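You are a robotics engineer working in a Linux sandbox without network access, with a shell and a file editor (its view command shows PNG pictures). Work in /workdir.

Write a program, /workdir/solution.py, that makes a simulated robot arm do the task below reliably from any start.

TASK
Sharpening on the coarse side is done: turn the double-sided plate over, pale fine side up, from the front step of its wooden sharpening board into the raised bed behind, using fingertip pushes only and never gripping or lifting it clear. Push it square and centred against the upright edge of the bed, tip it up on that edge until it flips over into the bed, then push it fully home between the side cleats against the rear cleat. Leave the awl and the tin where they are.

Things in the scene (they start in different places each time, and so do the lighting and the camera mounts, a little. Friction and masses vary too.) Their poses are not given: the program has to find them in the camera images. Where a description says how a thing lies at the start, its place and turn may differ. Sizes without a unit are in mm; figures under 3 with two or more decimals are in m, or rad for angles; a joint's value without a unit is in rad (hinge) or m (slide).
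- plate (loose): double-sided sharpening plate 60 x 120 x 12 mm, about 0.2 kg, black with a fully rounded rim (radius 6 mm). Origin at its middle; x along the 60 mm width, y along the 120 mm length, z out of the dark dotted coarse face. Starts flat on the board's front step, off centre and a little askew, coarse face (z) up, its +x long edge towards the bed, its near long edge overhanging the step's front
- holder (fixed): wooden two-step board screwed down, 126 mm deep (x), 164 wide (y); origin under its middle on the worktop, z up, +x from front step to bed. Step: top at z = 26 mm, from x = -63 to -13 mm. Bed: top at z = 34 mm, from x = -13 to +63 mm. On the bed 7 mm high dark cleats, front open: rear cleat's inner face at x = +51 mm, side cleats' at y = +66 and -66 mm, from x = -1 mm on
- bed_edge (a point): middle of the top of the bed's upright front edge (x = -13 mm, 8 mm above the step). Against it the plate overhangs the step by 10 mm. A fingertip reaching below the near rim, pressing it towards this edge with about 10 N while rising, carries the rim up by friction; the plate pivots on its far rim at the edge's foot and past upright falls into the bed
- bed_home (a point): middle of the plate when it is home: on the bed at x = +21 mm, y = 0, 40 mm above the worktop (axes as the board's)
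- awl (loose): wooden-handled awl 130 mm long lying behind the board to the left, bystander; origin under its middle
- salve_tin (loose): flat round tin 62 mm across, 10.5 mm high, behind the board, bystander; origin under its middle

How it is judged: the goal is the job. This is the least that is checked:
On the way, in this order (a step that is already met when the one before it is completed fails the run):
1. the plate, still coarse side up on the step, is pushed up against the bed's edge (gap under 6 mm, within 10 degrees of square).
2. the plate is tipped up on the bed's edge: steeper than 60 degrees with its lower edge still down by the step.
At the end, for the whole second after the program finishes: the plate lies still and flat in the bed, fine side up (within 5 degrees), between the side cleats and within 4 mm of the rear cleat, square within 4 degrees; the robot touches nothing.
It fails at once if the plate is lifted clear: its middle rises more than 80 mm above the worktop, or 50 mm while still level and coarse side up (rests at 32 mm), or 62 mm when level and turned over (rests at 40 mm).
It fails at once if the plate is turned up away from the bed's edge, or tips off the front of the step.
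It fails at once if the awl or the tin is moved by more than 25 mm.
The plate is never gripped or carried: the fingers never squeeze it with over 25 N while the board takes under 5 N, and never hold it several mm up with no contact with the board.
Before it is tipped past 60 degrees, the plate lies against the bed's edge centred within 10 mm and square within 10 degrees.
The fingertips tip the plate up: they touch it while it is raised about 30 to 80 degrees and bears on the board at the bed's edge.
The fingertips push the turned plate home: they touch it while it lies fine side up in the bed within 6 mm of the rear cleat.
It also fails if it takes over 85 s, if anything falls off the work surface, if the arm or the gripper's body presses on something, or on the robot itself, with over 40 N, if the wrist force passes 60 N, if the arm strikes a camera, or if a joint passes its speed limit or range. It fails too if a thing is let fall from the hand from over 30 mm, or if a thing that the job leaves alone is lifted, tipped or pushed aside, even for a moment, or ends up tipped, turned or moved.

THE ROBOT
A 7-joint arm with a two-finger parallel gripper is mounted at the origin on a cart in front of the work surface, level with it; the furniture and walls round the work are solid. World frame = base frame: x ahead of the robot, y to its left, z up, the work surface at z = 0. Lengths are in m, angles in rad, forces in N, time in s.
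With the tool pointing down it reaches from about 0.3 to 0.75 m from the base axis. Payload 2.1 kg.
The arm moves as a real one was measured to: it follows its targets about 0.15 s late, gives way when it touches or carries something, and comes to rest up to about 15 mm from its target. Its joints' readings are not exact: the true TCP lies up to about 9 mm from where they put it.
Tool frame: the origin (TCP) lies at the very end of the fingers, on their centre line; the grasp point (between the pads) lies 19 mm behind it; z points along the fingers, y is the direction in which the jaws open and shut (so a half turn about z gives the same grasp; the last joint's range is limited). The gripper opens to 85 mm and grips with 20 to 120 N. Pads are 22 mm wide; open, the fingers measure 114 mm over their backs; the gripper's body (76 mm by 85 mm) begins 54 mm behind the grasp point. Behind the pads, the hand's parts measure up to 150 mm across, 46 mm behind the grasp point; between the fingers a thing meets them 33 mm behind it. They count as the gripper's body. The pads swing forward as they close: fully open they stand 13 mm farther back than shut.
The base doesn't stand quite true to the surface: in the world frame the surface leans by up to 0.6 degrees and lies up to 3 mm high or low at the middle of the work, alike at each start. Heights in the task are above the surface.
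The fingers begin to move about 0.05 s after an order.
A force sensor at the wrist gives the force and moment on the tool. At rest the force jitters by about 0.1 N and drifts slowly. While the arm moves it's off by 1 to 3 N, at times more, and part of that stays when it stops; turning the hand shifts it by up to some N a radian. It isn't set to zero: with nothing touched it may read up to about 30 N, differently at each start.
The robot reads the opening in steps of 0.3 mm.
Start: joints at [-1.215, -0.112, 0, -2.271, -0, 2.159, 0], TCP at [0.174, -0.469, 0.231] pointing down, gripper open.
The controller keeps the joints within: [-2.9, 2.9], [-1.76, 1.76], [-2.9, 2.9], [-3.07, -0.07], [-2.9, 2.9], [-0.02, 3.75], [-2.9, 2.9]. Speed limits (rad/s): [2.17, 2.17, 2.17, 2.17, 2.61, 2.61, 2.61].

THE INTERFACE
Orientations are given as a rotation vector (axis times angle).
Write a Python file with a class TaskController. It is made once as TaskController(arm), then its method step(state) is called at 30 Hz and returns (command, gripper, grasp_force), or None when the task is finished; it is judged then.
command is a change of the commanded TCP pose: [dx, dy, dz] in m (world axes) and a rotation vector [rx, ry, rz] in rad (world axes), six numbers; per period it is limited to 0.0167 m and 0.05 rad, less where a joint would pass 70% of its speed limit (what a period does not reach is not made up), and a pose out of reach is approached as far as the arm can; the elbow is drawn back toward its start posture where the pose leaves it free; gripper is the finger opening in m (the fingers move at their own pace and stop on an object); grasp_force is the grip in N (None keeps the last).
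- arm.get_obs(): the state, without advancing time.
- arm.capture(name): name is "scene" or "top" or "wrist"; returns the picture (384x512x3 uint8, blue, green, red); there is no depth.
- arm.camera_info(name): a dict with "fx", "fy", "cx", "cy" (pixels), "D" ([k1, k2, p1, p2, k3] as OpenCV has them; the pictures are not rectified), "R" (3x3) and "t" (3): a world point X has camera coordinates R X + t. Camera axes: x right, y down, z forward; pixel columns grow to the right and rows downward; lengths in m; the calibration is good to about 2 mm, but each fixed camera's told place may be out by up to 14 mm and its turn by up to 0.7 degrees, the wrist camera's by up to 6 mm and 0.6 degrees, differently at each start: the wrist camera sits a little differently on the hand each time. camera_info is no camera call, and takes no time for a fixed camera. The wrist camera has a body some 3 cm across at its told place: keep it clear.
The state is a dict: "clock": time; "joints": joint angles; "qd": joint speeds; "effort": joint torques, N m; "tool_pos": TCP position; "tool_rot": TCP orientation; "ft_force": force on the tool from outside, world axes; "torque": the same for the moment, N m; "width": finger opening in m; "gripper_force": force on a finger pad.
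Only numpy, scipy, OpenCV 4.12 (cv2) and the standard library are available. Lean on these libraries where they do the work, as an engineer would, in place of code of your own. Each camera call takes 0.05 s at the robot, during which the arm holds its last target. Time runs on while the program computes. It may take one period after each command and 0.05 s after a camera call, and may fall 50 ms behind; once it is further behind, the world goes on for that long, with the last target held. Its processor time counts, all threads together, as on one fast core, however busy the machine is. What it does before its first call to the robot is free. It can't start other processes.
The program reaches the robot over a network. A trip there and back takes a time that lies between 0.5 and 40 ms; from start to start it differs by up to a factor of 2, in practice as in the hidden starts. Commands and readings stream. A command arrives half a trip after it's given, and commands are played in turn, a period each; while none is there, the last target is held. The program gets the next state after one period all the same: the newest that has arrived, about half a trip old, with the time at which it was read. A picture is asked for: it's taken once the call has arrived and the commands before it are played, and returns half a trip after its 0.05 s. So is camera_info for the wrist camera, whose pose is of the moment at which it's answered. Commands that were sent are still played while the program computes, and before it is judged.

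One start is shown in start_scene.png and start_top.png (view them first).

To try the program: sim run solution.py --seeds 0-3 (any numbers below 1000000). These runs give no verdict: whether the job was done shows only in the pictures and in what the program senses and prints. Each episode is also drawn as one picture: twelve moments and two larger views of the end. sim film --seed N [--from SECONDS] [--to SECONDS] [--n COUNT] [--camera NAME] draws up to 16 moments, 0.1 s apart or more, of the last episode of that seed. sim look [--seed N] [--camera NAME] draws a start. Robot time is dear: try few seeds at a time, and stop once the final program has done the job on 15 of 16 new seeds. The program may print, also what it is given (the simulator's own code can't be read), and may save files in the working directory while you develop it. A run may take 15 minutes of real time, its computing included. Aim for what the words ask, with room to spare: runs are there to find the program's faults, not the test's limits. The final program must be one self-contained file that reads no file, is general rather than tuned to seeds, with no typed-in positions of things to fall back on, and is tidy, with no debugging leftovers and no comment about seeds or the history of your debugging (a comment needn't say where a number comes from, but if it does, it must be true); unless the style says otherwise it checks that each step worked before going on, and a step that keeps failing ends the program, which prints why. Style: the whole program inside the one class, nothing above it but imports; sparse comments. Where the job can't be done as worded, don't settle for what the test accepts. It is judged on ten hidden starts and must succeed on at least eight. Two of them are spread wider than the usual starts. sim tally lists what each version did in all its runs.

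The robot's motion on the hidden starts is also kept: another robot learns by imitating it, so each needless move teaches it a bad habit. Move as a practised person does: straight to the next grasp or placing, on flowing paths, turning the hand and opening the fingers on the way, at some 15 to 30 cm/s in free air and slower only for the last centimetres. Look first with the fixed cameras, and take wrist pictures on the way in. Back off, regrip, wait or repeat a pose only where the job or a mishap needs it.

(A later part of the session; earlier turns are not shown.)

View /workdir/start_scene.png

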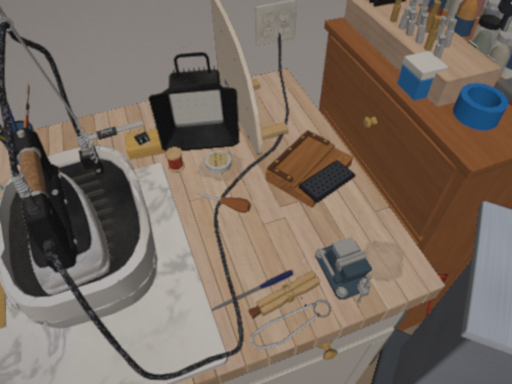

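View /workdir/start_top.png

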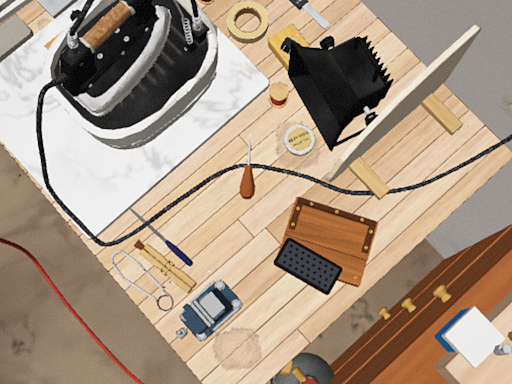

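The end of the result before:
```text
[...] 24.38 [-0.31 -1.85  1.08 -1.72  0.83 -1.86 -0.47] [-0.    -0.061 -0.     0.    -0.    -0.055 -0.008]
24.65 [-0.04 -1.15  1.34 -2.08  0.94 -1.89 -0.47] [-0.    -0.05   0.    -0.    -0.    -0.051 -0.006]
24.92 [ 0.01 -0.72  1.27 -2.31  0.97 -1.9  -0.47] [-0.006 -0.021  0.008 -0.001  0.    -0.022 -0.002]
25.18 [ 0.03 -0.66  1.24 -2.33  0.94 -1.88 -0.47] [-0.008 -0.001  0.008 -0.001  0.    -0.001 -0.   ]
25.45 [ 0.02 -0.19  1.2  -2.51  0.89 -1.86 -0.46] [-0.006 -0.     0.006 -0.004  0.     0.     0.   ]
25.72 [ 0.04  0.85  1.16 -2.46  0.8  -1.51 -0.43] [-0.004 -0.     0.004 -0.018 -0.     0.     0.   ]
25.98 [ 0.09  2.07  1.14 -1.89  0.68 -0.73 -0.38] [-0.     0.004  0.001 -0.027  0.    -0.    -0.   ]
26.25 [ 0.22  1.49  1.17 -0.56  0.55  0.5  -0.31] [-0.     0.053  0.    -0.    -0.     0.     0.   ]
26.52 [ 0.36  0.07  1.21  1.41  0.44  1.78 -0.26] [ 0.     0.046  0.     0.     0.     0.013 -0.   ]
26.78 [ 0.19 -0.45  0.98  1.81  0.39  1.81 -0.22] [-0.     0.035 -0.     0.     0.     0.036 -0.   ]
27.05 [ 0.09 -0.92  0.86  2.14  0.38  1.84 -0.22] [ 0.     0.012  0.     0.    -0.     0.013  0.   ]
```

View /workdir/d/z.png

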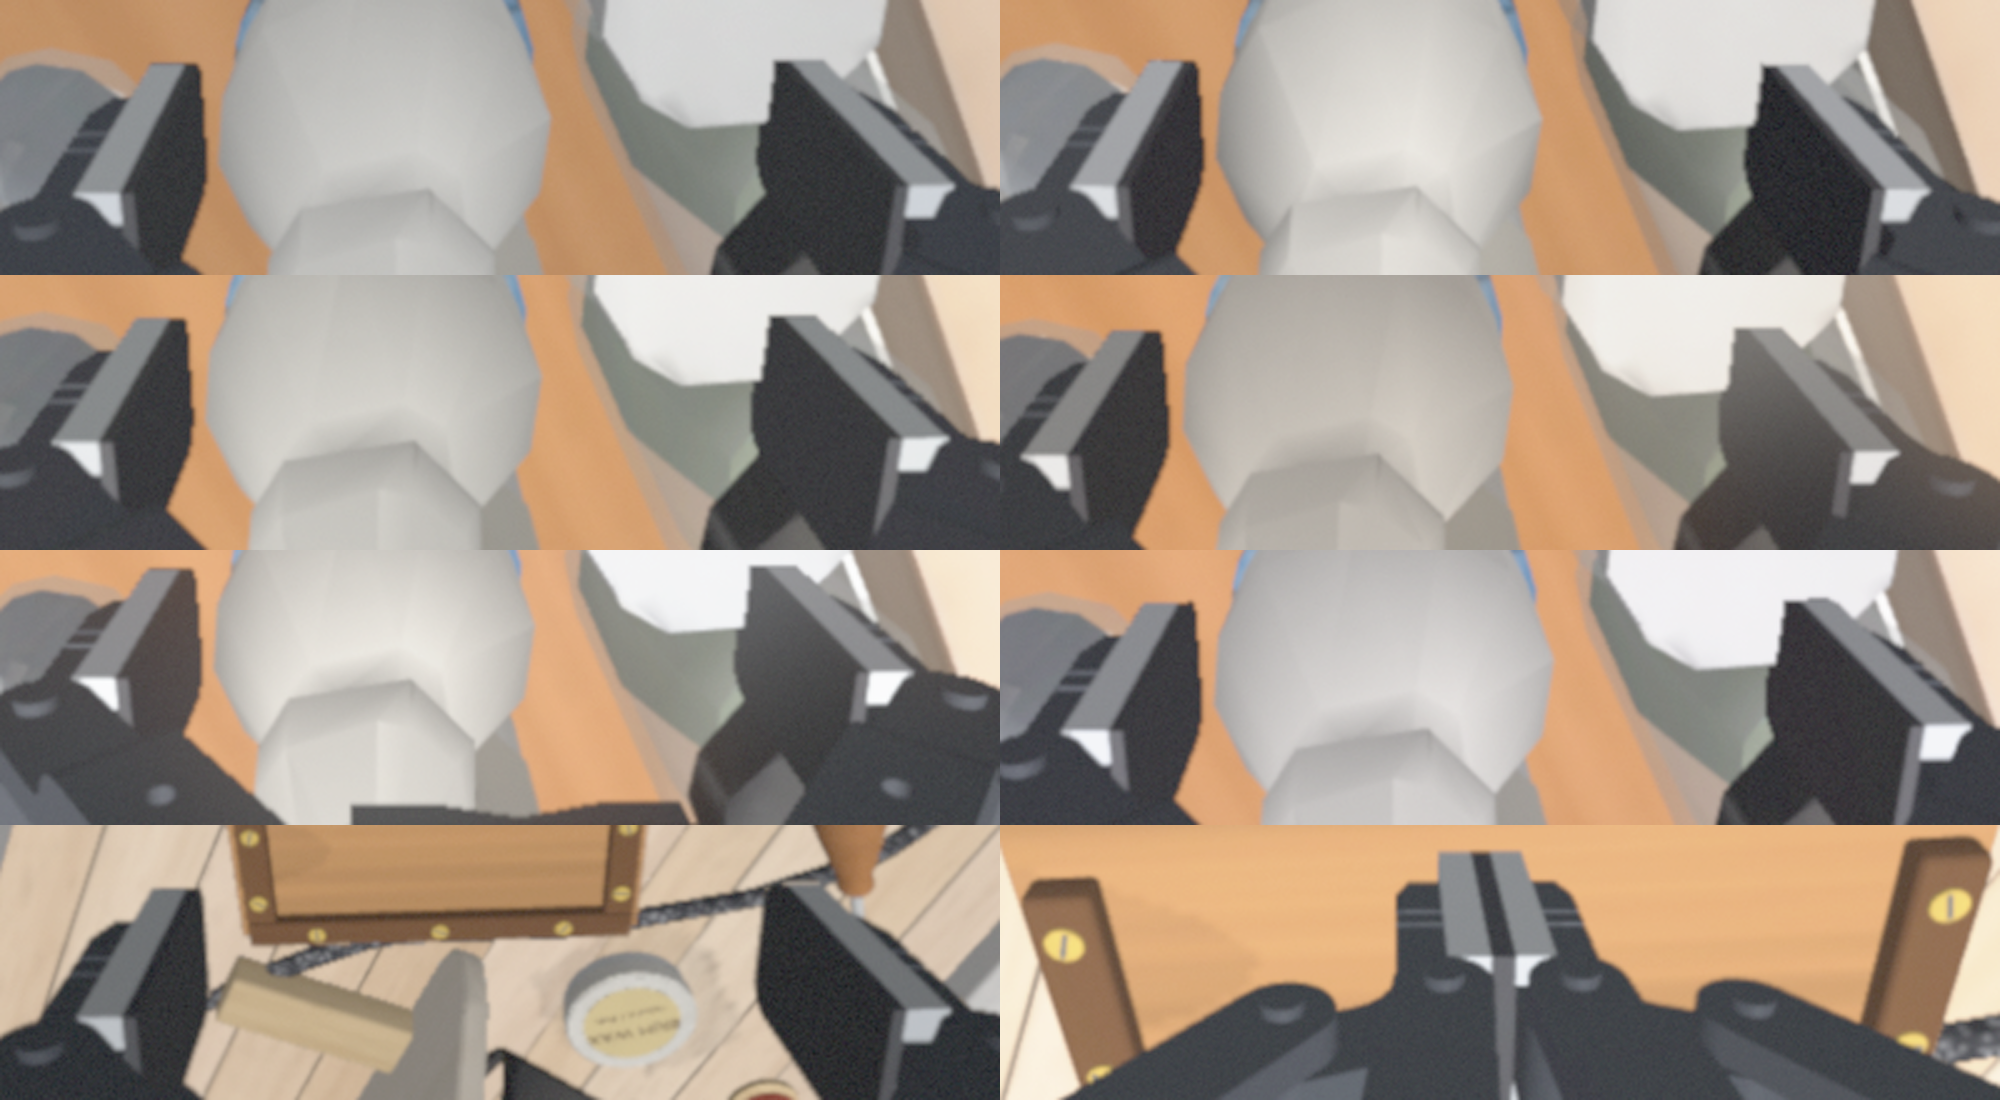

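```bash
cd /workdir; cat > v3.py <<'E'
import pickle,cv2,numpy as np,time
from scipy.spatial.transform import Rotation as R
from scipy.optimize import least_squares
np.set_printoptions(precision=2,suppress=True,linewidth=200)
log,pics=pickle.load(open('d/e1.pkl','rb'))
def proj(c,q):
    p=q[...,:2]/q[...,2:]
    p=p*(1+c['D'][0]*(p**2).sum(-1,keepdims=True))
    return p*[c['fx'],c['fy']]+[c['cx'],c['cy']]
def fit(img,model,x0,sig,reaches,thr=.12):
    g=np.log(cv2.GaussianBlur(img[...,2].astype('f4'),(0,0),.7)+25)
    lin=img[...,2].astype('f4')
    x=np.array(x0,float)
    for reach in reaches:
        uv,n=model(x); s=np.arange(-reach,reach+.1,.5)
        P=(uv[:,None]+s[None,:,None]*n[:,None]).astype('f4')
        pr=cv2.remap(g,P,None,cv2.INTER_LINEAR); d=pr[:,2:]-pr[:,:-2]
        k=d.argmax(1); ok=d.max(1)>thr
        pr=cv2.remap(lin,P,None,cv2.INTER_LINEAR); d=np.maximum(pr[:,2:]-pr[:,:-2],0)*(abs(np.arange(len(s)-2)-k[:,None])<=4)+1e-6
        off=(d*s[1:-1]).sum(1)/d.sum(1); tg=uv+off[:,None]*n
        r=least_squares(lambda x:np.r_[((model(x)[0]-tg)*n).sum(1)[ok],(x-x0)/sig*.3],x,loss='soft_l1',f_scale=.5,x_scale=sig,max_nfev=8); x=r.x
    return x,ok.sum(),np.median(abs(r.fun[:ok.sum()]))
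Rc=R.from_rotvec([-0.2071,0.2074,-1.5608]); tc=np.array([-65.2,9.5,-142.7])
cal=[]
for k in range(12):
    d=pickle.load(open(f'd/p{k}.pkl','rb')); im,c=d['wrist']; h=d['st']['width']*500
    P=np.array([(x,s*h,-13) for s in(1,-1) for x in np.linspace(-8,6,10)]+[(-11,s*(h+y),-13) for s in (1,-1) for y in np.linspace(1.5,5,5)])
    N=np.array([(0,-s,0) for s in(1,-1) for x in range(10)]+[(0,0,1)]*10)
    T=np.array([(1,0,0)]*20+[(0,1,0)]*10)
    def model(x):
        r=Rc*R.from_rotvec([0,0,x[3]/57.3]); f=lambda P:proj(c,r.inv().apply(P-tc-x[:3]))
        uv=f(P); t=f(P+T)-uv; n=t[:,::-1]*[1,-1]; n/=np.linalg.norm(n,axis=1)[:,None]; n*=np.sign(((f(P+N)-uv)*n).sum(1))[:,None]
        return uv,n
    t=time.time(); o=fit(im,model,np.zeros(4),np.array([4,4,4,.3]),(22,22,8,4)); print(k,o,time.time()-t); cal.append(o[0])
print(np.mean(cal,0),np.std(cal,0))
x=cal[0]
for i in (1,2,3,5,6,7,4):
    im,c,a,b,d=pics[i]
    f=cv2.GaussianBlur(im.astype('f4'),(0,0),.8); y=(f[...,1]-f[...,0])/(f[...,2]+20)
    if i==1: cv2.imwrite('d/z.png',np.clip(y*400,0,255))
    n,l,stt,cen=cv2.connectedComponentsWithStats((y>.36).astype('u1'))
    K=np.array([[c['fx'],0,c['cx']],[0,c['fy'],c['cy']],[0,0,1]])
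    Rt=R.from_rotvec(b['tool_rot']); o=b['tool_pos']*1000+Rt.apply(tc+x[:3]); rr=Rt*Rc*R.from_rotvec([0,0,x[3]/57.3])
    print('pic',i,b['tool_pos']*1000)
    for j in range(1,n):
        if stt[j,4]<8: continue
        v=rr.apply(np.r_[cv2.undistortPoints(cen[j][None,None],K,c['D']).ravel(),1])
        print('  ',stt[j,4],cen[j],[R.from_euler('z',20.9,degrees=True).apply(o+v*(z-o[2])/v[2]-[563,-57,0])[:2] for z in (41,26)])
E
python3 v3.py
```

```text
0 (array([-5.37,  3.08,  3.44,  0.03]), np.int64(30), np.float64(0.3325500901708095)) 0.07779431343078613
1 (array([-6.68,  2.62,  0.99, -0.82]), np.int64(30), np.float64(0.4252552894015028)) 0.06352090835571289
2 (array([-1.57,  1.52,  4.77,  0.17]), np.int64(30), np.float64(0.23637571959576192)) 0.05217099189758301
3 (array([-4.5 , -2.87,  2.66,  0.18]), np.int64(30), np.float64(0.24415079089687097)) 0.05139946937561035
4 (array([-0.69,  1.29, -2.67,  0.17]), np.int64(30), np.float64(0.22770816260009247)) 0.04298520088195801
5 (array([-2.39,  3.05,  6.43,  0.2 ]), np.int64(30), np.float64(0.2802135360489911)) 0.050481557846069336
6 (array([ 2.36,  2.95, -0.25, -0.27]), np.int64(30), np.float64(0.29010634239737587)) 0.04637622833251953
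7 (array([-2.03, -0.34,  3.76,  0.17]), np.int64(30), np.float64(0.22934965892935805)) 0.04235076904296875
8 (array([-3.52, -0.41,  3.23, -0.54]), np.int64(30), np.float64(0.23663047508882273)) 0.052703142166137695
9 (array([-2.32,  3.75,  3.4 , -0.07]), np.int64(30), np.float64(0.2155828755623696)) 0.04097390174865723
10 (array([-5.24, -2.53, -0.82,  0.16]), np.int64(30), np.float64(0.3113341921761507)) 0.047704219818115234
11 (array([-6.96,  3.25, -0.06, -0.37]), np.int64(30), np.float64(0.34099070545469956)) 0.059000253677368164
[-3.24  1.28  2.07 -0.08] [2.58 2.2  2.52 0.33]
pic 1 [472.28 -25.38 209.7 ]
   19 [196.47 177.95] [array([-52.17, -71.55]), array([-44.51, -74.45])]
   11 [352.91 235.  ] [array([ 6.16, 72.9 ]), array([16.88, 77.56])]
   11 [349.09 235.64] [array([ 6.96, 69.36]), array([17.72, 73.84])]
   9 [197.33 239.56] [array([ 14.14, -75.48]), array([ 25.28, -78.59])]
   10 [201.1 240.1] [array([ 14.72, -71.9 ]), array([ 25.88, -74.82])]
   21 [348.19 262.05] [array([39.15, 72.75]), array([51.59, 77.41])]
   20 [202.55 265.9 ] [array([ 46.74, -72.56]), array([ 59.58, -75.52])]
   20 [275.55 276.95] [array([59.88,  1.15]), array([73.42,  2.06])]
   9 [323.67 275.33] [array([56.87, 50.06]), array([70.25, 53.52])]
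   10 [228.  278.5] [array([ 62.92, -47.5 ]), array([ 76.62, -49.14])]
pic 2 [492.33 -32.5  149.12]
   17 [184.29 187.53] [array([-54.34, -68.21]), array([-46.19, -71.69])]
   12 [181.33 190.67] [array([-51.81, -70.5 ]), array([-43.48, -74.14])]
   11 [373.82 257.09] [array([ 4.88, 73.96]), array([16.97, 79.92])]
   34 [187.24 263.29] [array([ 13.54, -71.88]), array([ 26.21, -75.6 ])]
   9 [192.22 292.56] [array([ 44.76, -70.4 ]), array([ 59.49, -74.03])]
   12 [337.33 304.33] [array([56.1 , 51.51]), array([71.59, 55.98])]
   23 [279.61 306.83] [array([59.79,  2.74]), array([75.52,  3.97])]
   8 [341.12 305.75] [array([57.72, 54.93]), array([73.32, 59.63])]
pic 3 [492.63 -32.49 149.83]
   17 [184.29 186.53] [array([-54.26, -68.13]), array([-46.12, -71.61])]
   14 [181.07 189.36] [array([-51.97, -70.6 ]), array([-43.68, -74.23])]
   18 [368.89 257.5 ] [array([ 6.53, 70.69]), array([18.69, 76.42])]
   14 [373.71 256.86] [array([ 5.84, 74.38]), array([17.96, 80.35])]
   15 [184.6  261.87] [array([ 13.33, -73.87]), array([ 25.95, -77.72])]
   15 [189.2  263.13] [array([ 14.55, -70.33]), array([ 27.25, -73.95])]
   14 [367.07 286.36] [array([36.76, 74.08]), array([50.93, 80.03])]
   25 [192.16 293.24] [array([ 46.91, -70.55]), array([ 61.75, -74.18])]
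pic 5 [539.21  33.86  88.82]
   32 [ 31.78 206.5 ] [array([-54.  , -59.31]), array([-44.69, -70.48])]
   21 [ 28.67 210.29] [array([-51.57, -61.76]), array([-42.04, -73.15])]
   24 [ 42.17 299.71] [array([ 14.83, -73.35]), array([ 30.37, -85.79])]
   25 [ 48.2  301.08] [array([ 15.89, -69.76]), array([ 31.52, -81.88])]
   47 [ 60.85 336.36] [array([ 48.66, -70.31]), array([ 67.26, -82.47])]
   15 [ 96.4 353.2] [array([ 65.06, -49.51]), array([ 85.14, -59.78])]
   20 [102.  353.4] [array([ 65.1 , -45.57]), array([ 85.19, -55.49])]
pic 6 [570.94 -63.51  79.6 ]
   57 [140.79  99.65] [array([-51.5 , -66.84]), array([-47.49, -71.97])]
   51 [136.88 105.04] [array([-49.18, -68.93]), array([-44.95, -74.27])]
   91 [435.68 209.31] [array([ 4.33, 71.1 ]), array([13.7 , 79.22])]
   90 [150.88 222.76] [array([ 11.82, -72.41]), array([ 21.92, -78.07])]
   73 [425.64 259.71] [array([36.45, 72.87]), array([48.91, 81.16])]
   77 [162.47 271.39] [array([ 44.34, -71.11]), array([ 57.56, -76.65])]
   32 [379.59 284.38] [array([54.13, 50.55]), array([68.29, 56.7 ])]
   26 [385.   286.46] [array([55.74, 53.87]), array([70.04, 60.33])]
   63 [206.03 292.76] [array([ 60.39, -48.17]), array([ 75.15, -51.5 ])]
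pic 7 [569.72 -62.59  36.45]
   178 [107.33 135.89] [array([-52.7 , -64.74]), array([-47.19, -71.56])]
   142 [479.51 266.65] [array([ 3.01, 71.94]), array([15.89, 83.21])]
   135 [125.16 282.44] [array([ 10.77, -71.06]), array([ 24.67, -78.71])]
   51 [464.88 320.29] [array([33.5, 74.2]), array([50.41, 85.77])]
   23 [139.43 332.7 ] [array([ 41.01, -70.47]), array([ 58.91, -78.05])]
   38 [303.95 353.53] [array([55.04,  4.48]), array([74.8 ,  6.82])]
   24 [191.79 360.92] [array([ 60.6 , -48.73]), array([ 81.09, -53.43])]
   14 [302.5 359. ] [array([59.01,  3.99]), array([79.3 ,  6.26])]
pic 4 [508.73   0.14 125.8 ]
   20 [140.55 195.45] [array([-56.04, -55.65]), array([-47.27, -61.36])]
   13 [137.54 198.77] [array([-53.54, -57.96]), array([-44.58, -63.83])]
   22 [338.64 271.5 ] [array([ 3.75, 77.59]), array([16.96, 81.77])]
   18 [343.56 270.61] [array([ 2.84, 81.  ]), array([15.98, 85.44])]
   15 [143.2  274.73] [array([ 10.68, -63.54]), array([ 24.4 , -69.83])]
   18 [148.11 275.5 ] [array([ 11.3 , -60.04]), array([ 25.07, -66.06])]
   37 [153.03 306.35] [array([ 42.76, -60.59]), array([ 58.86, -66.67])]
[ WARN:0@1.340] global loadsave.cpp:1063 imwrite_ Unsupported depth image for selected encoder is fallbacked to CV_8U.
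```

```bash
cd /workdir; cat > solution.py <<'E'
import cv2
import numpy as np
from scipy.interpolate import CubicSpline
from scipy.optimize import least_squares
from scipy.spatial.transform import Rotation


class TaskController:
    """Turns the sharpening plate over with shut fingertips. Lengths are in mm."""

    class Failed(Exception):
        pass

    DT = 1 / 30
    LAG = 0.15
    STIFFNESS = 0.9  # N/mm
    LEAN = np.radians(15)  # fingertips ahead of the wrist
    PAD = 11.0  # half the pad's width
    RIM = 6.0
    CORE = np.array([24.0, 54.0])  # half sizes of the rim's centre line
    AT_EDGE, AT_HOME = -43.0, 21.0
    ON_STEP, ON_BED = 32.0, 40.0
    SCREWS = np.array([(x, s * y, z) for s in (1, -1) for x, y, z in
                       ((-49, 72, 26.3), (9, 72, 41.3), (41, 72, 41.3), (57, 50, 41.3))] + [(57, 0, 41.3)])

    def __init__(self, arm):
        self.arm = arm
        self.job = self.run()
        self.target = None
        self.opening = 0.085
        self.bias = np.zeros(3)
        self.trim = np.zeros(3)
        self.vel = np.zeros(3)

    def step(self, state):
        self.state = state
        self.pos = np.array(state["tool_pos"]) * 1000
        self.rot = Rotation.from_rotvec(state["tool_rot"])
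        if self.target is None:
            self.target, self.target_rot = self.pos.copy(), self.rot
            self.ref, self.ref_rot = self.pos.copy(), self.rot
        try:
            pos, rot = next(self.job)
        except StopIteration:
            return None
        except self.Failed as why:
            print("Stopped:", why)
            return None
        move = self.limit(pos - self.target, 15.0)
        turn = self.limit((rot * self.target_rot.inv()).as_rotvec(), 0.045)
        self.target = self.target + move
        self.target_rot = Rotation.from_rotvec(turn) * self.target_rot
        return np.r_[move / 1000, turn], self.opening, 20.0

    # The job

    def run(self):
        self.find_board()
        self.calibrate_wrist()
        yield from self.approach()
        view = self.look()
        self.locate_board(view)
        plate = self.find_plate(view)
        print('plate', plate)
        yield from self.push_to_edge(plate)
        yield from self.centre()
        yield from self.tip()
        yield from self.push_home()

    def approach(self):
        start, end = self.ref, self.world([-105, 0, 150])
        time = np.linalg.norm(end - start) / 230
        via = (start + end) / 2
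        via[2] = start[2] - 5
        hand = (Rotation.from_euler("z", self.axes.as_euler("zyx")[0])
                * Rotation.from_euler("xy", [np.pi, -self.LEAN]))
        yield from self.glide([via, end], [time / 2, time], [0, 0, -90], hand)

    def push_to_edge(self, plate):
        x, y, yaw = plate
        rim = np.array([x - 30 * np.cos(yaw), y - 30 * np.sin(yaw), 0])
        touch = self.arc(0) + rim - [self.AT_EDGE - 30, 0, 0]
        self.opening = 0.0
        yield from self.glide([self.world(touch + [-17, 0, 30]), self.world(touch + [-8, 0, 1])],
                              [0.8, 1.4], self.axes.apply([25, 0, -5]))
        self.bias = np.array(self.state["ft_force"])
        end = self.arc(0) + [0, rim[1], 0]
        yield from self.glide([self.world(end)], [0.3 + (end[0] - touch[0]) / 30], self.axes.apply([10, 0, 0]))
        yield from self.press(5)

    def centre(self):
        goal = self.arc(0)
        yield from self.glide([self.world(goal)], [0.4 + abs(self.local(self.ref)[1]) / 25], force=6)
        for _ in range(6):
            yield self.follow(self.ref, force=6)
        view = self.look()
        print('centred', self.fit_plate(view, [self.AT_EDGE, 0, 0], self.ON_STEP, (25, 10, 4)), self.local(self.pos))

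    def tip(self):
        shift = np.array([self.local(self.pos)[0] - self.arc(0)[0], self.local(self.ref)[1], 0])
        self.ref = self.world(self.arc(0) + shift)
        top = np.radians(55)
        for u in np.linspace(0, 1, 40)[1:]:
            angle = top * u * u * (2 - u)
            inward = np.array([np.cos(angle), 0, -np.sin(angle)])
            force = np.interp(np.degrees(angle), [15, 40], [6, 2])
            share = np.interp(np.degrees(angle), [30, 45], [1, 0])
            yield self.follow(self.world(self.arc(angle) + shift), force=force, along=inward, share=share)
        yield from self.glide([self.world(shift + [-38, 0, 65]), self.world(shift + [-15, 0, 64])], [0.5, 1.2])
        self.look()

    def push_home(self):
        yield from self.glide([self.world([-42, 0, 58]), self.world([-50, 0, 45])], [0.5, 0.9])
        view = self.look()
        print('flipped', self.fit_plate(view, [9, 0, 0], self.ON_BED, (25, 10, 4)))
        yield from self.glide([self.world([-42, 0, 36]), self.world([-20, 0, 35.5])], [0.5, 1.3])
        yield from self.press(4)
        print('home', self.local(self.pos))
        self.resync()
        yield from self.glide([self.world([-40, 0, 55]), self.world([-50, 0, 130])], [0.5, 1.2])
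        view = self.look()
        self.locate_board(view)
        print('end', self.fit_plate(view, [self.AT_HOME, 0, 0], self.ON_BED, (10, 4)))

    def arc(self, angle):
        """TCP place, in board axes, that rolls with the near rim as the plate rises by angle."""
        rim = np.array([self.AT_EDGE + self.CORE[0] * (1 - 2 * np.cos(angle)), 0,
                        self.ON_STEP + 2 * self.CORE[0] * np.sin(angle)])
        c, s = np.cos(self.LEAN), np.sin(self.LEAN)
        return rim - (self.RIM + self.PAD) * np.array([c, 0, s]) + (12 - self.RIM * angle) * np.array([s, 0, -c])

    # Motion

    @staticmethod
    def limit(vector, most):
        return vector * min(1.0, most / (np.linalg.norm(vector) + 1e-9))

    def world(self, points):
        return self.axes.apply(points) + self.origin

    def local(self, points):
        return self.axes.apply(points - self.origin, inverse=True)

    def push(self):
        """Force of the fingertips on what they touch, in board axes."""
        return self.axes.apply(self.bias - self.state["ft_force"], inverse=True)

    def follow(self, ref, force=None, along=(1, 0, 0), share=1.0):
        """One period of tracking; given a force, it is held along one direction instead of the place."""
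        error = self.ref - self.LAG / 3 * self.vel - self.pos
        self.vel = (ref - self.ref) / self.DT
        self.ref = ref
        if force is not None:
            way = self.axes.apply(along)
            lack = (force - self.push() @ along) / self.STIFFNESS
            error = error + share * (lack - error @ way) * way
        error = self.limit(error, 6.0)
        gain = np.interp(np.linalg.norm(self.vel), [80, 200], [5.0, 1.0])
        self.trim = self.limit(self.trim + gain * self.DT * error, 25.0)
        return ref + (self.LAG - 0.04) * self.vel + self.trim + 0.5 * error, self.ref_rot

    def glide(self, points, times, end_vel=(0, 0, 0), rot=None, force=None):
        count = max(2, round(times[-1] / self.DT))
        times = np.r_[0, times] * count * self.DT / times[-1]
        path = CubicSpline(times, [self.ref, *points], bc_type=((1, self.vel), (1, np.array(end_vel, float))))
        rot0 = self.ref_rot
        turn = np.zeros(3) if rot is None else (rot * rot0.inv()).as_rotvec()
        for i in range(1, count + 1):
            u = min(1.0, i / count / 0.9)
            self.ref_rot = Rotation.from_rotvec(turn * u * u * (3 - 2 * u)) * rot0
            yield self.follow(path(i * self.DT), force=force)

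    def press(self, force):
        for _ in range(60):
            if self.push()[0] > 0.8 * force:
                return
            yield self.follow(self.ref, force=force + 1)
        raise self.Failed("the plate met no stop")

    def resync(self):
        self.ref, self.vel, self.trim = self.pos.copy(), np.zeros(3), np.zeros(3)

    # Vision

    @staticmethod
    def project(lens, rot, place, points):
        q = (points - place) @ rot
        p = q[..., :2] / q[..., 2:]
        p = p * (1 + lens["D"][0] * (p * p).sum(-1, keepdims=True))
        return p * (lens["fx"], lens["fy"]) + (lens["cx"], lens["cy"])

    def pixels(self, view, points):
        """Pixels of points given in board axes."""
        return self.project(self.lens, view["rot"], view["place"], points @ self.axes.as_matrix().T + self.origin)

    def find_board(self):
        """Rough pose from the top camera: brown wood with the grey plate over its front."""
        image, info = self.arm.capture("top"), self.arm.camera_info("top")
        rot = np.array(info["R"]).T
        cell = 4.0
        x, y = np.meshgrid(np.arange(250, 850, cell), np.arange(-400, 400, cell))
        uv = self.project(info, rot, -1000 * rot @ info["t"], np.dstack([x, y, np.full_like(x, 34)]))
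        flat = cv2.remap(cv2.blur(image, (2, 2)), uv.astype("f4"), None, cv2.INTER_LINEAR, borderValue=(255,) * 3)
        hsv = cv2.cvtColor(flat, cv2.COLOR_BGR2HSV)
        wood = cv2.inRange(hsv, (3, 125, 45), (19, 255, 255)).astype("f4") / 255
        grey = (cv2.inRange(hsv, (0, 0, 0), (180, 80, 170)) | (hsv[..., 2] < 45)).astype(bool).astype("f4")
        u, v = np.meshgrid(*[np.arange(-30, 31) * cell] * 2)
        best = (-np.inf,)
        for yaw in np.radians(np.arange(-75, 76, 3)):
            a, b = u * np.cos(yaw) + v * np.sin(yaw), abs(v * np.cos(yaw) - u * np.sin(yaw))
            bed = (a > -13) & (a < 63) & (b < 82)
            around = (abs(a) < 79) & (b < 98) & ~((abs(a) < 63) & (b < 82))
            plate = (abs(a + 52) < 18) & (b < 30)
            score = (cv2.matchTemplate(wood, (bed / bed.sum() - around / around.sum()).astype("f4"), cv2.TM_CCORR)
                     + cv2.matchTemplate(grey, (0.5 * plate / plate.sum()).astype("f4"), cv2.TM_CCORR))
            _, peak, _, (col, row) = cv2.minMaxLoc(score)
            best = max(best, (peak, yaw, x[row + 30, col + 30], y[row + 30, col + 30]))
        print('top', best)
        if best[0] < 0.9:
            raise self.Failed("the board with the plate on it is not in the top picture")
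        self.axes, self.origin = Rotation.from_euler("z", best[1]), np.array([best[2], best[3], 0.0])

    def calibrate_wrist(self):
        """Corrects the wrist camera's mount from the outline of the open pads."""
        image = self.arm.capture("wrist")
        self.lens = self.arm.camera_info("wrist")
        rot = np.array(self.lens["R"]).T
        place = self.rot.apply(-1000 * rot @ self.lens["t"] - self.pos, inverse=True)
        rot = self.rot.as_matrix().T @ rot
        half = self.state["width"] * 500
        inner = [((x, s * half, -13), (1, 0, 0), (0, -s, 0)) for s in (1, -1) for x in np.linspace(-8, 6, 10)]
        ends = [((-self.PAD, s * (half + y), -13), (0, 1, 0), (0, 0, 1)) for s in (1, -1) for y in np.linspace(1.5, 5, 5)]
        points, tangents, outward = np.array(inner + ends, float).transpose(1, 0, 2)
        rolled = lambda p: rot @ cv2.Rodrigues(np.array([0, 0, p[3]]))[0]
        outline = lambda p: self.project(self.lens, rolled(p), place + p[:3],
                                         np.array([points, points + tangents, points + outward]))
        fit, found = self.fit_outline(image, outline, np.zeros(4), [4, 4, 4, 0.005], (22, 22, 5))
        print('cal', fit, found)
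        if found < 22:
            raise self.Failed("the fingertips are not in the wrist picture")
        self.mount = rolled(fit), place + fit[:3]

    def look(self):
        before = self.arm.get_obs()
        image = self.arm.capture("wrist")
        after = self.arm.get_obs()
        u = np.clip(1 - 0.05 / max(after["clock"] - before["clock"], 1e-3), 0, 1)
        pos = 1000 * ((1 - u) * np.array(before["tool_pos"]) + u * np.array(after["tool_pos"]))
        rot = Rotation.from_rotvec([before["tool_rot"], after["tool_rot"]]).mean([1 - u, u]).as_matrix()
        return {"image": image, "rot": rot @ self.mount[0], "place": pos + rot @ self.mount[1]}

    def screws_in(self, view):
        b, g, r = cv2.split(cv2.GaussianBlur(view["image"], (0, 0), 0.8).astype("f4"))
        brass = cv2.morphologyEx(((g - b) / (r + 20) > 0.36).astype("u1"), cv2.MORPH_CLOSE, np.ones((5, 5)))
        _, _, stats, centres = cv2.connectedComponentsWithStats(brass)
        return centres[(stats[:, 4] > 8) & (stats[:, 4] < 400)]

    def locate_board(self, view):
        """Fine pose from the brass screws."""
        seen = self.screws_in(view)
        guess = self.pixels(view, self.SCREWS)
        shifts = (seen[:, None] - guess).reshape(-1, 2)
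        shifts = shifts[np.linalg.norm(shifts, axis=1) < 70]
        if not len(shifts):
            raise self.Failed("the board's screws are not in the wrist picture")
        gaps = np.linalg.norm(guess[None, :, None] + shifts[:, None, None] - seen, axis=3)
        gaps = gaps[np.minimum(gaps.min(2), 15).sum(1).argmin()]
        axes, origin = self.axes.as_matrix(), self.origin
        placed = lambda p: self.project(self.lens, view["rot"], view["place"],
                                        self.SCREWS @ (cv2.Rodrigues(p[3:])[0] @ axes).T + origin + p[:3])
        spread, p = np.array([20, 20, 8, 0.008, 0.008, 0.05]), np.zeros(6)
        for near in (15, 3):
            used, match = gaps.min(1) < near, seen[gaps.argmin(1)]
            if used.sum() < 4:
                raise self.Failed("too few of the board's screws are in the wrist picture")
            fit = least_squares(lambda p: np.r_[(placed(p) - match)[used].ravel(), 0.4 * p / spread],
                                p, loss="soft_l1", f_scale=0.7, x_scale=spread, max_nfev=10)
            p = fit.x
            gaps = np.linalg.norm(placed(p)[:, None] - seen, axis=2)
        print('board', p, used.sum(), np.round(gaps.min(1), 1))
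        self.axes, self.origin = Rotation.from_rotvec(p[3:]) * self.axes, origin + p[:3]

    def find_plate(self, view):
        """Pose (x, y, yaw) of the plate on the step."""
        x, y = np.meshgrid(np.arange(-120, 0, 2.0), np.arange(-120, 120, 2.0))
        uv = self.pixels(view, np.dstack([x, y, np.full_like(x, self.ON_STEP)]))
        flat = cv2.remap(view["image"], uv.astype("f4"), None, cv2.INTER_LINEAR, borderValue=(255,) * 3).astype(int)
        grey = (flat[..., 2] - flat[..., 0] < 16) & (flat[..., 2] < 170)
        grey = cv2.morphologyEx(grey.astype("u1"), cv2.MORPH_OPEN, np.ones((5, 5))) > 0
        if grey.sum() < 1000:
            raise self.Failed("the plate is not on the step")
        return self.fit_plate(view, [x[grey].mean(), y[grey].mean(), 0], self.ON_STEP, (22, 10, 4))

    def fit_plate(self, view, guess, height, reaches):
        """Refines (x, y, yaw) on the outline of the plate's black rim."""
        a, b = self.CORE
        rim = ([((s * a, t, 0), (0, 1, 0), (s, 0, 0)) for s in (1, -1) for t in np.linspace(-b, b, 24)]
               + [((t, s * b, 0), (1, 0, 0), (0, s, 0)) for s in (1, -1) for t in np.linspace(-a, a, 16)])
        rim = np.array(rim, float).transpose(1, 0, 2)
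        eye = self.local(view["place"])

        def outline(p):
            line, tangents, outward = rim @ cv2.Rodrigues(np.array([0, 0, p[2]], float))[0].T
            line = line + (p[0], p[1], height)
            side = np.cross(tangents, line - eye)
            side *= (np.sign((side * outward).sum(1)) / np.linalg.norm(side, axis=1))[:, None]
            points = line + self.RIM * side
            return self.pixels(view, np.array([points, points + tangents, points + side]))

        fit, found = self.fit_outline(view["image"], outline, np.array(guess, float), [10, 10, 0.15], reaches,
                                      self.clear_of_fingers)
        self.last_outline = outline(fit)[0]
        print('found', found)
        return fit

    def clear_of_fingers(self, uv):
        tip = self.project(self.lens, *self.mount, np.array([-self.PAD, 0, 0]))
        du, dv = (uv - tip).T
        return (dv < np.interp(abs(du), [45, 50, 90, 250], [-6, 44, 44, 118])) | (self.opening > 0)

    @staticmethod
    def fit_outline(image, outline, guess, spread, reaches, visible=None):
        """Fits a dark shape's edges; outline gives edge pixels, pixels along the edge and pixels outside it."""
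        red = cv2.GaussianBlur(image[..., 2].astype("f4"), (0, 0), 0.7)
        p = guess
        for reach in reaches:
            uv, along, outside = outline(p)
            normal = (along - uv)[:, ::-1] * (1, -1)
            normal *= (np.sign((normal * (outside - uv)).sum(1)) / np.linalg.norm(normal, axis=1))[:, None]
            steps = np.arange(-reach, reach + 0.1, 0.5)
            profile = cv2.remap(red, (uv[:, None] + steps[:, None] * normal[:, None]).astype("f4"), None,
                                cv2.INTER_LINEAR, borderMode=cv2.BORDER_REPLICATE)
            contrast = np.log((profile[:, 2:] + 25) / (profile[:, :-2] + 25))
            weight = np.maximum(profile[:, 2:] - profile[:, :-2], 1e-6)
            weight *= abs(np.arange(len(steps) - 2) - contrast.argmax(1)[:, None]) <= 4
            edge = uv + (weight @ steps[1:-1] / weight.sum(1))[:, None] * normal
            used = contrast.max(1) > 0.12
            if visible:
                used &= visible(edge)
            misfit = lambda q: ((outline(q)[0] - edge) * normal).sum(1)[used]
            p = least_squares(lambda q: np.r_[misfit(q), 0.3 * (q - guess) / spread], p,
                              loss="soft_l1", f_scale=0.5, x_scale=spread, max_nfev=6).x
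        return p, int((abs(misfit(p)) < 1.5).sum())
E
cat > hook.py <<'E'

import pickle as _pk, os as _os, time as _tm
np.set_printoptions(precision=2, suppress=True, linewidth=200)
_Base = TaskController
class TaskController(_Base):
    def __init__(s, arm):
        super().__init__(arm); s._log=[]; s._views=[]
    def look(s):
        v=super().look(); s._views.append(dict(v,t=s.state['clock'],axes=s.axes.as_matrix(),origin=s.origin,mount=s.mount,lens=s.lens,opening=s.opening,fits=[])); return v
    def fit_plate(s,view,guess,height,*a,**k):
        r=super().fit_plate(view,guess,height,*a,**k); s._views[-1]['fits'].append((r,height,s.axes.as_matrix(),s.origin)); return r
    def step(s, st):
        t=_tm.process_time(); r=super().step(st); t=_tm.process_time()-t
        g=s.job; names=[]
        while g is not None and getattr(g,'gi_frame',None): names.append(g.__name__); g=g.gi_yieldfrom
        if hasattr(s,'axes'): s._log.append(dict(st=st,ph='/'.join(names[1:]),ref=s.local(s.ref),pos=s.local(s.pos),tg=s.local(s.target),F=s.push(),cpu=t,wp=s.pos,wt=s.target,tr=s.target_rot.as_rotvec()))
        if r is None:
            k=len([f for f in _os.listdir('/workdir/d') if f.startswith('r')]); print('LOG',k)
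            _pk.dump((s._log,s._views),open('/workdir/d/r%d.pkl'%k,'wb'))
        return r
E
cat > go.sh <<'E'
cat solution.py hook.py > dev.py; sim run dev.py --seeds $1
E
cat > show.py <<'E'
import pickle,sys,cv2,numpy as np
np.set_printoptions(precision=1,suppress=True,linewidth=200,floatmode='fixed',sign=' ')
log,views=pickle.load(open(f'd/r{sys.argv[1]}.pkl','rb')); n=int(sys.argv[2]) if len(sys.argv)>2 else 3
t0=float(sys.argv[3]) if len(sys.argv)>3 else 2.5
for i,l in enumerate(log):
    if (i%n==0 or l['cpu']>.02) and l['st']['clock']>t0: print('%.2f %-20s'%(l['st']['clock'],l['ph'][:20]),'pos',l['pos'],'err',log[i-1]['ref']-l['pos'],'tg',l['tg']-l['pos'],'F',l['F'],'%d'%(l['cpu']*1000))
ims=[v['image'] for v in views]
while len(ims)%3: ims.append(ims[0]*0)
cv2.imwrite('d/z.png',np.vstack([np.hstack(ims[i:i+3]) for i in range(0,len(ims),3)]))
E
cat > t1.py <<'E'
import pickle,numpy as np,time
from solution import *
np.set_printoptions(precision=2, suppress=True, linewidth=200)
class A:
    def __init__(s,d): s.d=d
    def capture(s,n): return s.d[n][0]
    def camera_info(s,n): return s.d[n][1]
for k in range(12):
    d=pickle.load(open(f'd/p{k}.pkl','rb')); c=TaskController(A(d)); t=time.time(); c.step(d['st']); print(time.time()-t)
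E
python3 t1.py
```

```text
top (1.4392869472503662, np.float64(-0.3665191429188092), np.float64(562.0), np.float64(-60.0))
cal [-5.31  3.    3.54  0.  ] 24
0.15614581108093262
top (1.4529328346252441, np.float64(-0.3141592653589793), np.float64(550.0), np.float64(-80.0))
cal [-6.27  2.57  1.61 -0.01] 25
0.16534185409545898
top (1.454920768737793, np.float64(-0.10471975511965978), np.float64(530.0), np.float64(-92.0))
cal [-1.59  1.44  4.78  0.  ] 26
0.14261341094970703
top (1.4396167993545532, np.float64(0.10471975511965978), np.float64(522.0), np.float64(0.0))
cal [-4.48 -2.93  2.76  0.  ] 28
0.14391303062438965
top (1.4504661560058594, np.float64(-0.3141592653589793), np.float64(546.0), np.float64(-20.0))
cal [-0.65  1.24 -2.56  0.  ] 26
0.14815282821655273
top (1.4678051471710205, np.float64(-0.15707963267948966), np.float64(522.0), np.float64(-56.0))
cal [-2.49  2.95  6.27  0.  ] 27
0.16131067276000977
top (1.4451265335083008, np.float64(-0.20943951023931956), np.float64(502.0), np.float64(-44.0))
cal [ 2.38  2.91 -0.12 -0.  ] 26
0.14418745040893555
top (1.4683713912963867, np.float64(-0.2617993877991494), np.float64(502.0), np.float64(-56.0))
cal [-2.07 -0.42  3.75  0.  ] 26
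0.1522207260131836
top (1.458759069442749, np.float64(0.0), np.float64(546.0), np.float64(32.0))
cal [-3.46 -0.44  3.39 -0.01] 26
0.12681055068969727
top (1.463894009590149, np.float64(0.0), np.float64(530.0), np.float64(-36.0))
cal [-2.32  3.69  3.45 -0.  ] 25
0.13085627555847168
top (1.4656195640563965, np.float64(-0.2617993877991494), np.float64(522.0), np.float64(-20.0))
cal [-5.23 -2.58 -0.72  0.  ] 27
0.1401963233947754
top (1.449467658996582, np.float64(-0.3665191429188092), np.float64(506.0), np.float64(4.0))
cal [-7.27  2.94 -0.11 -0.  ] 23
0.1593787670135498
```

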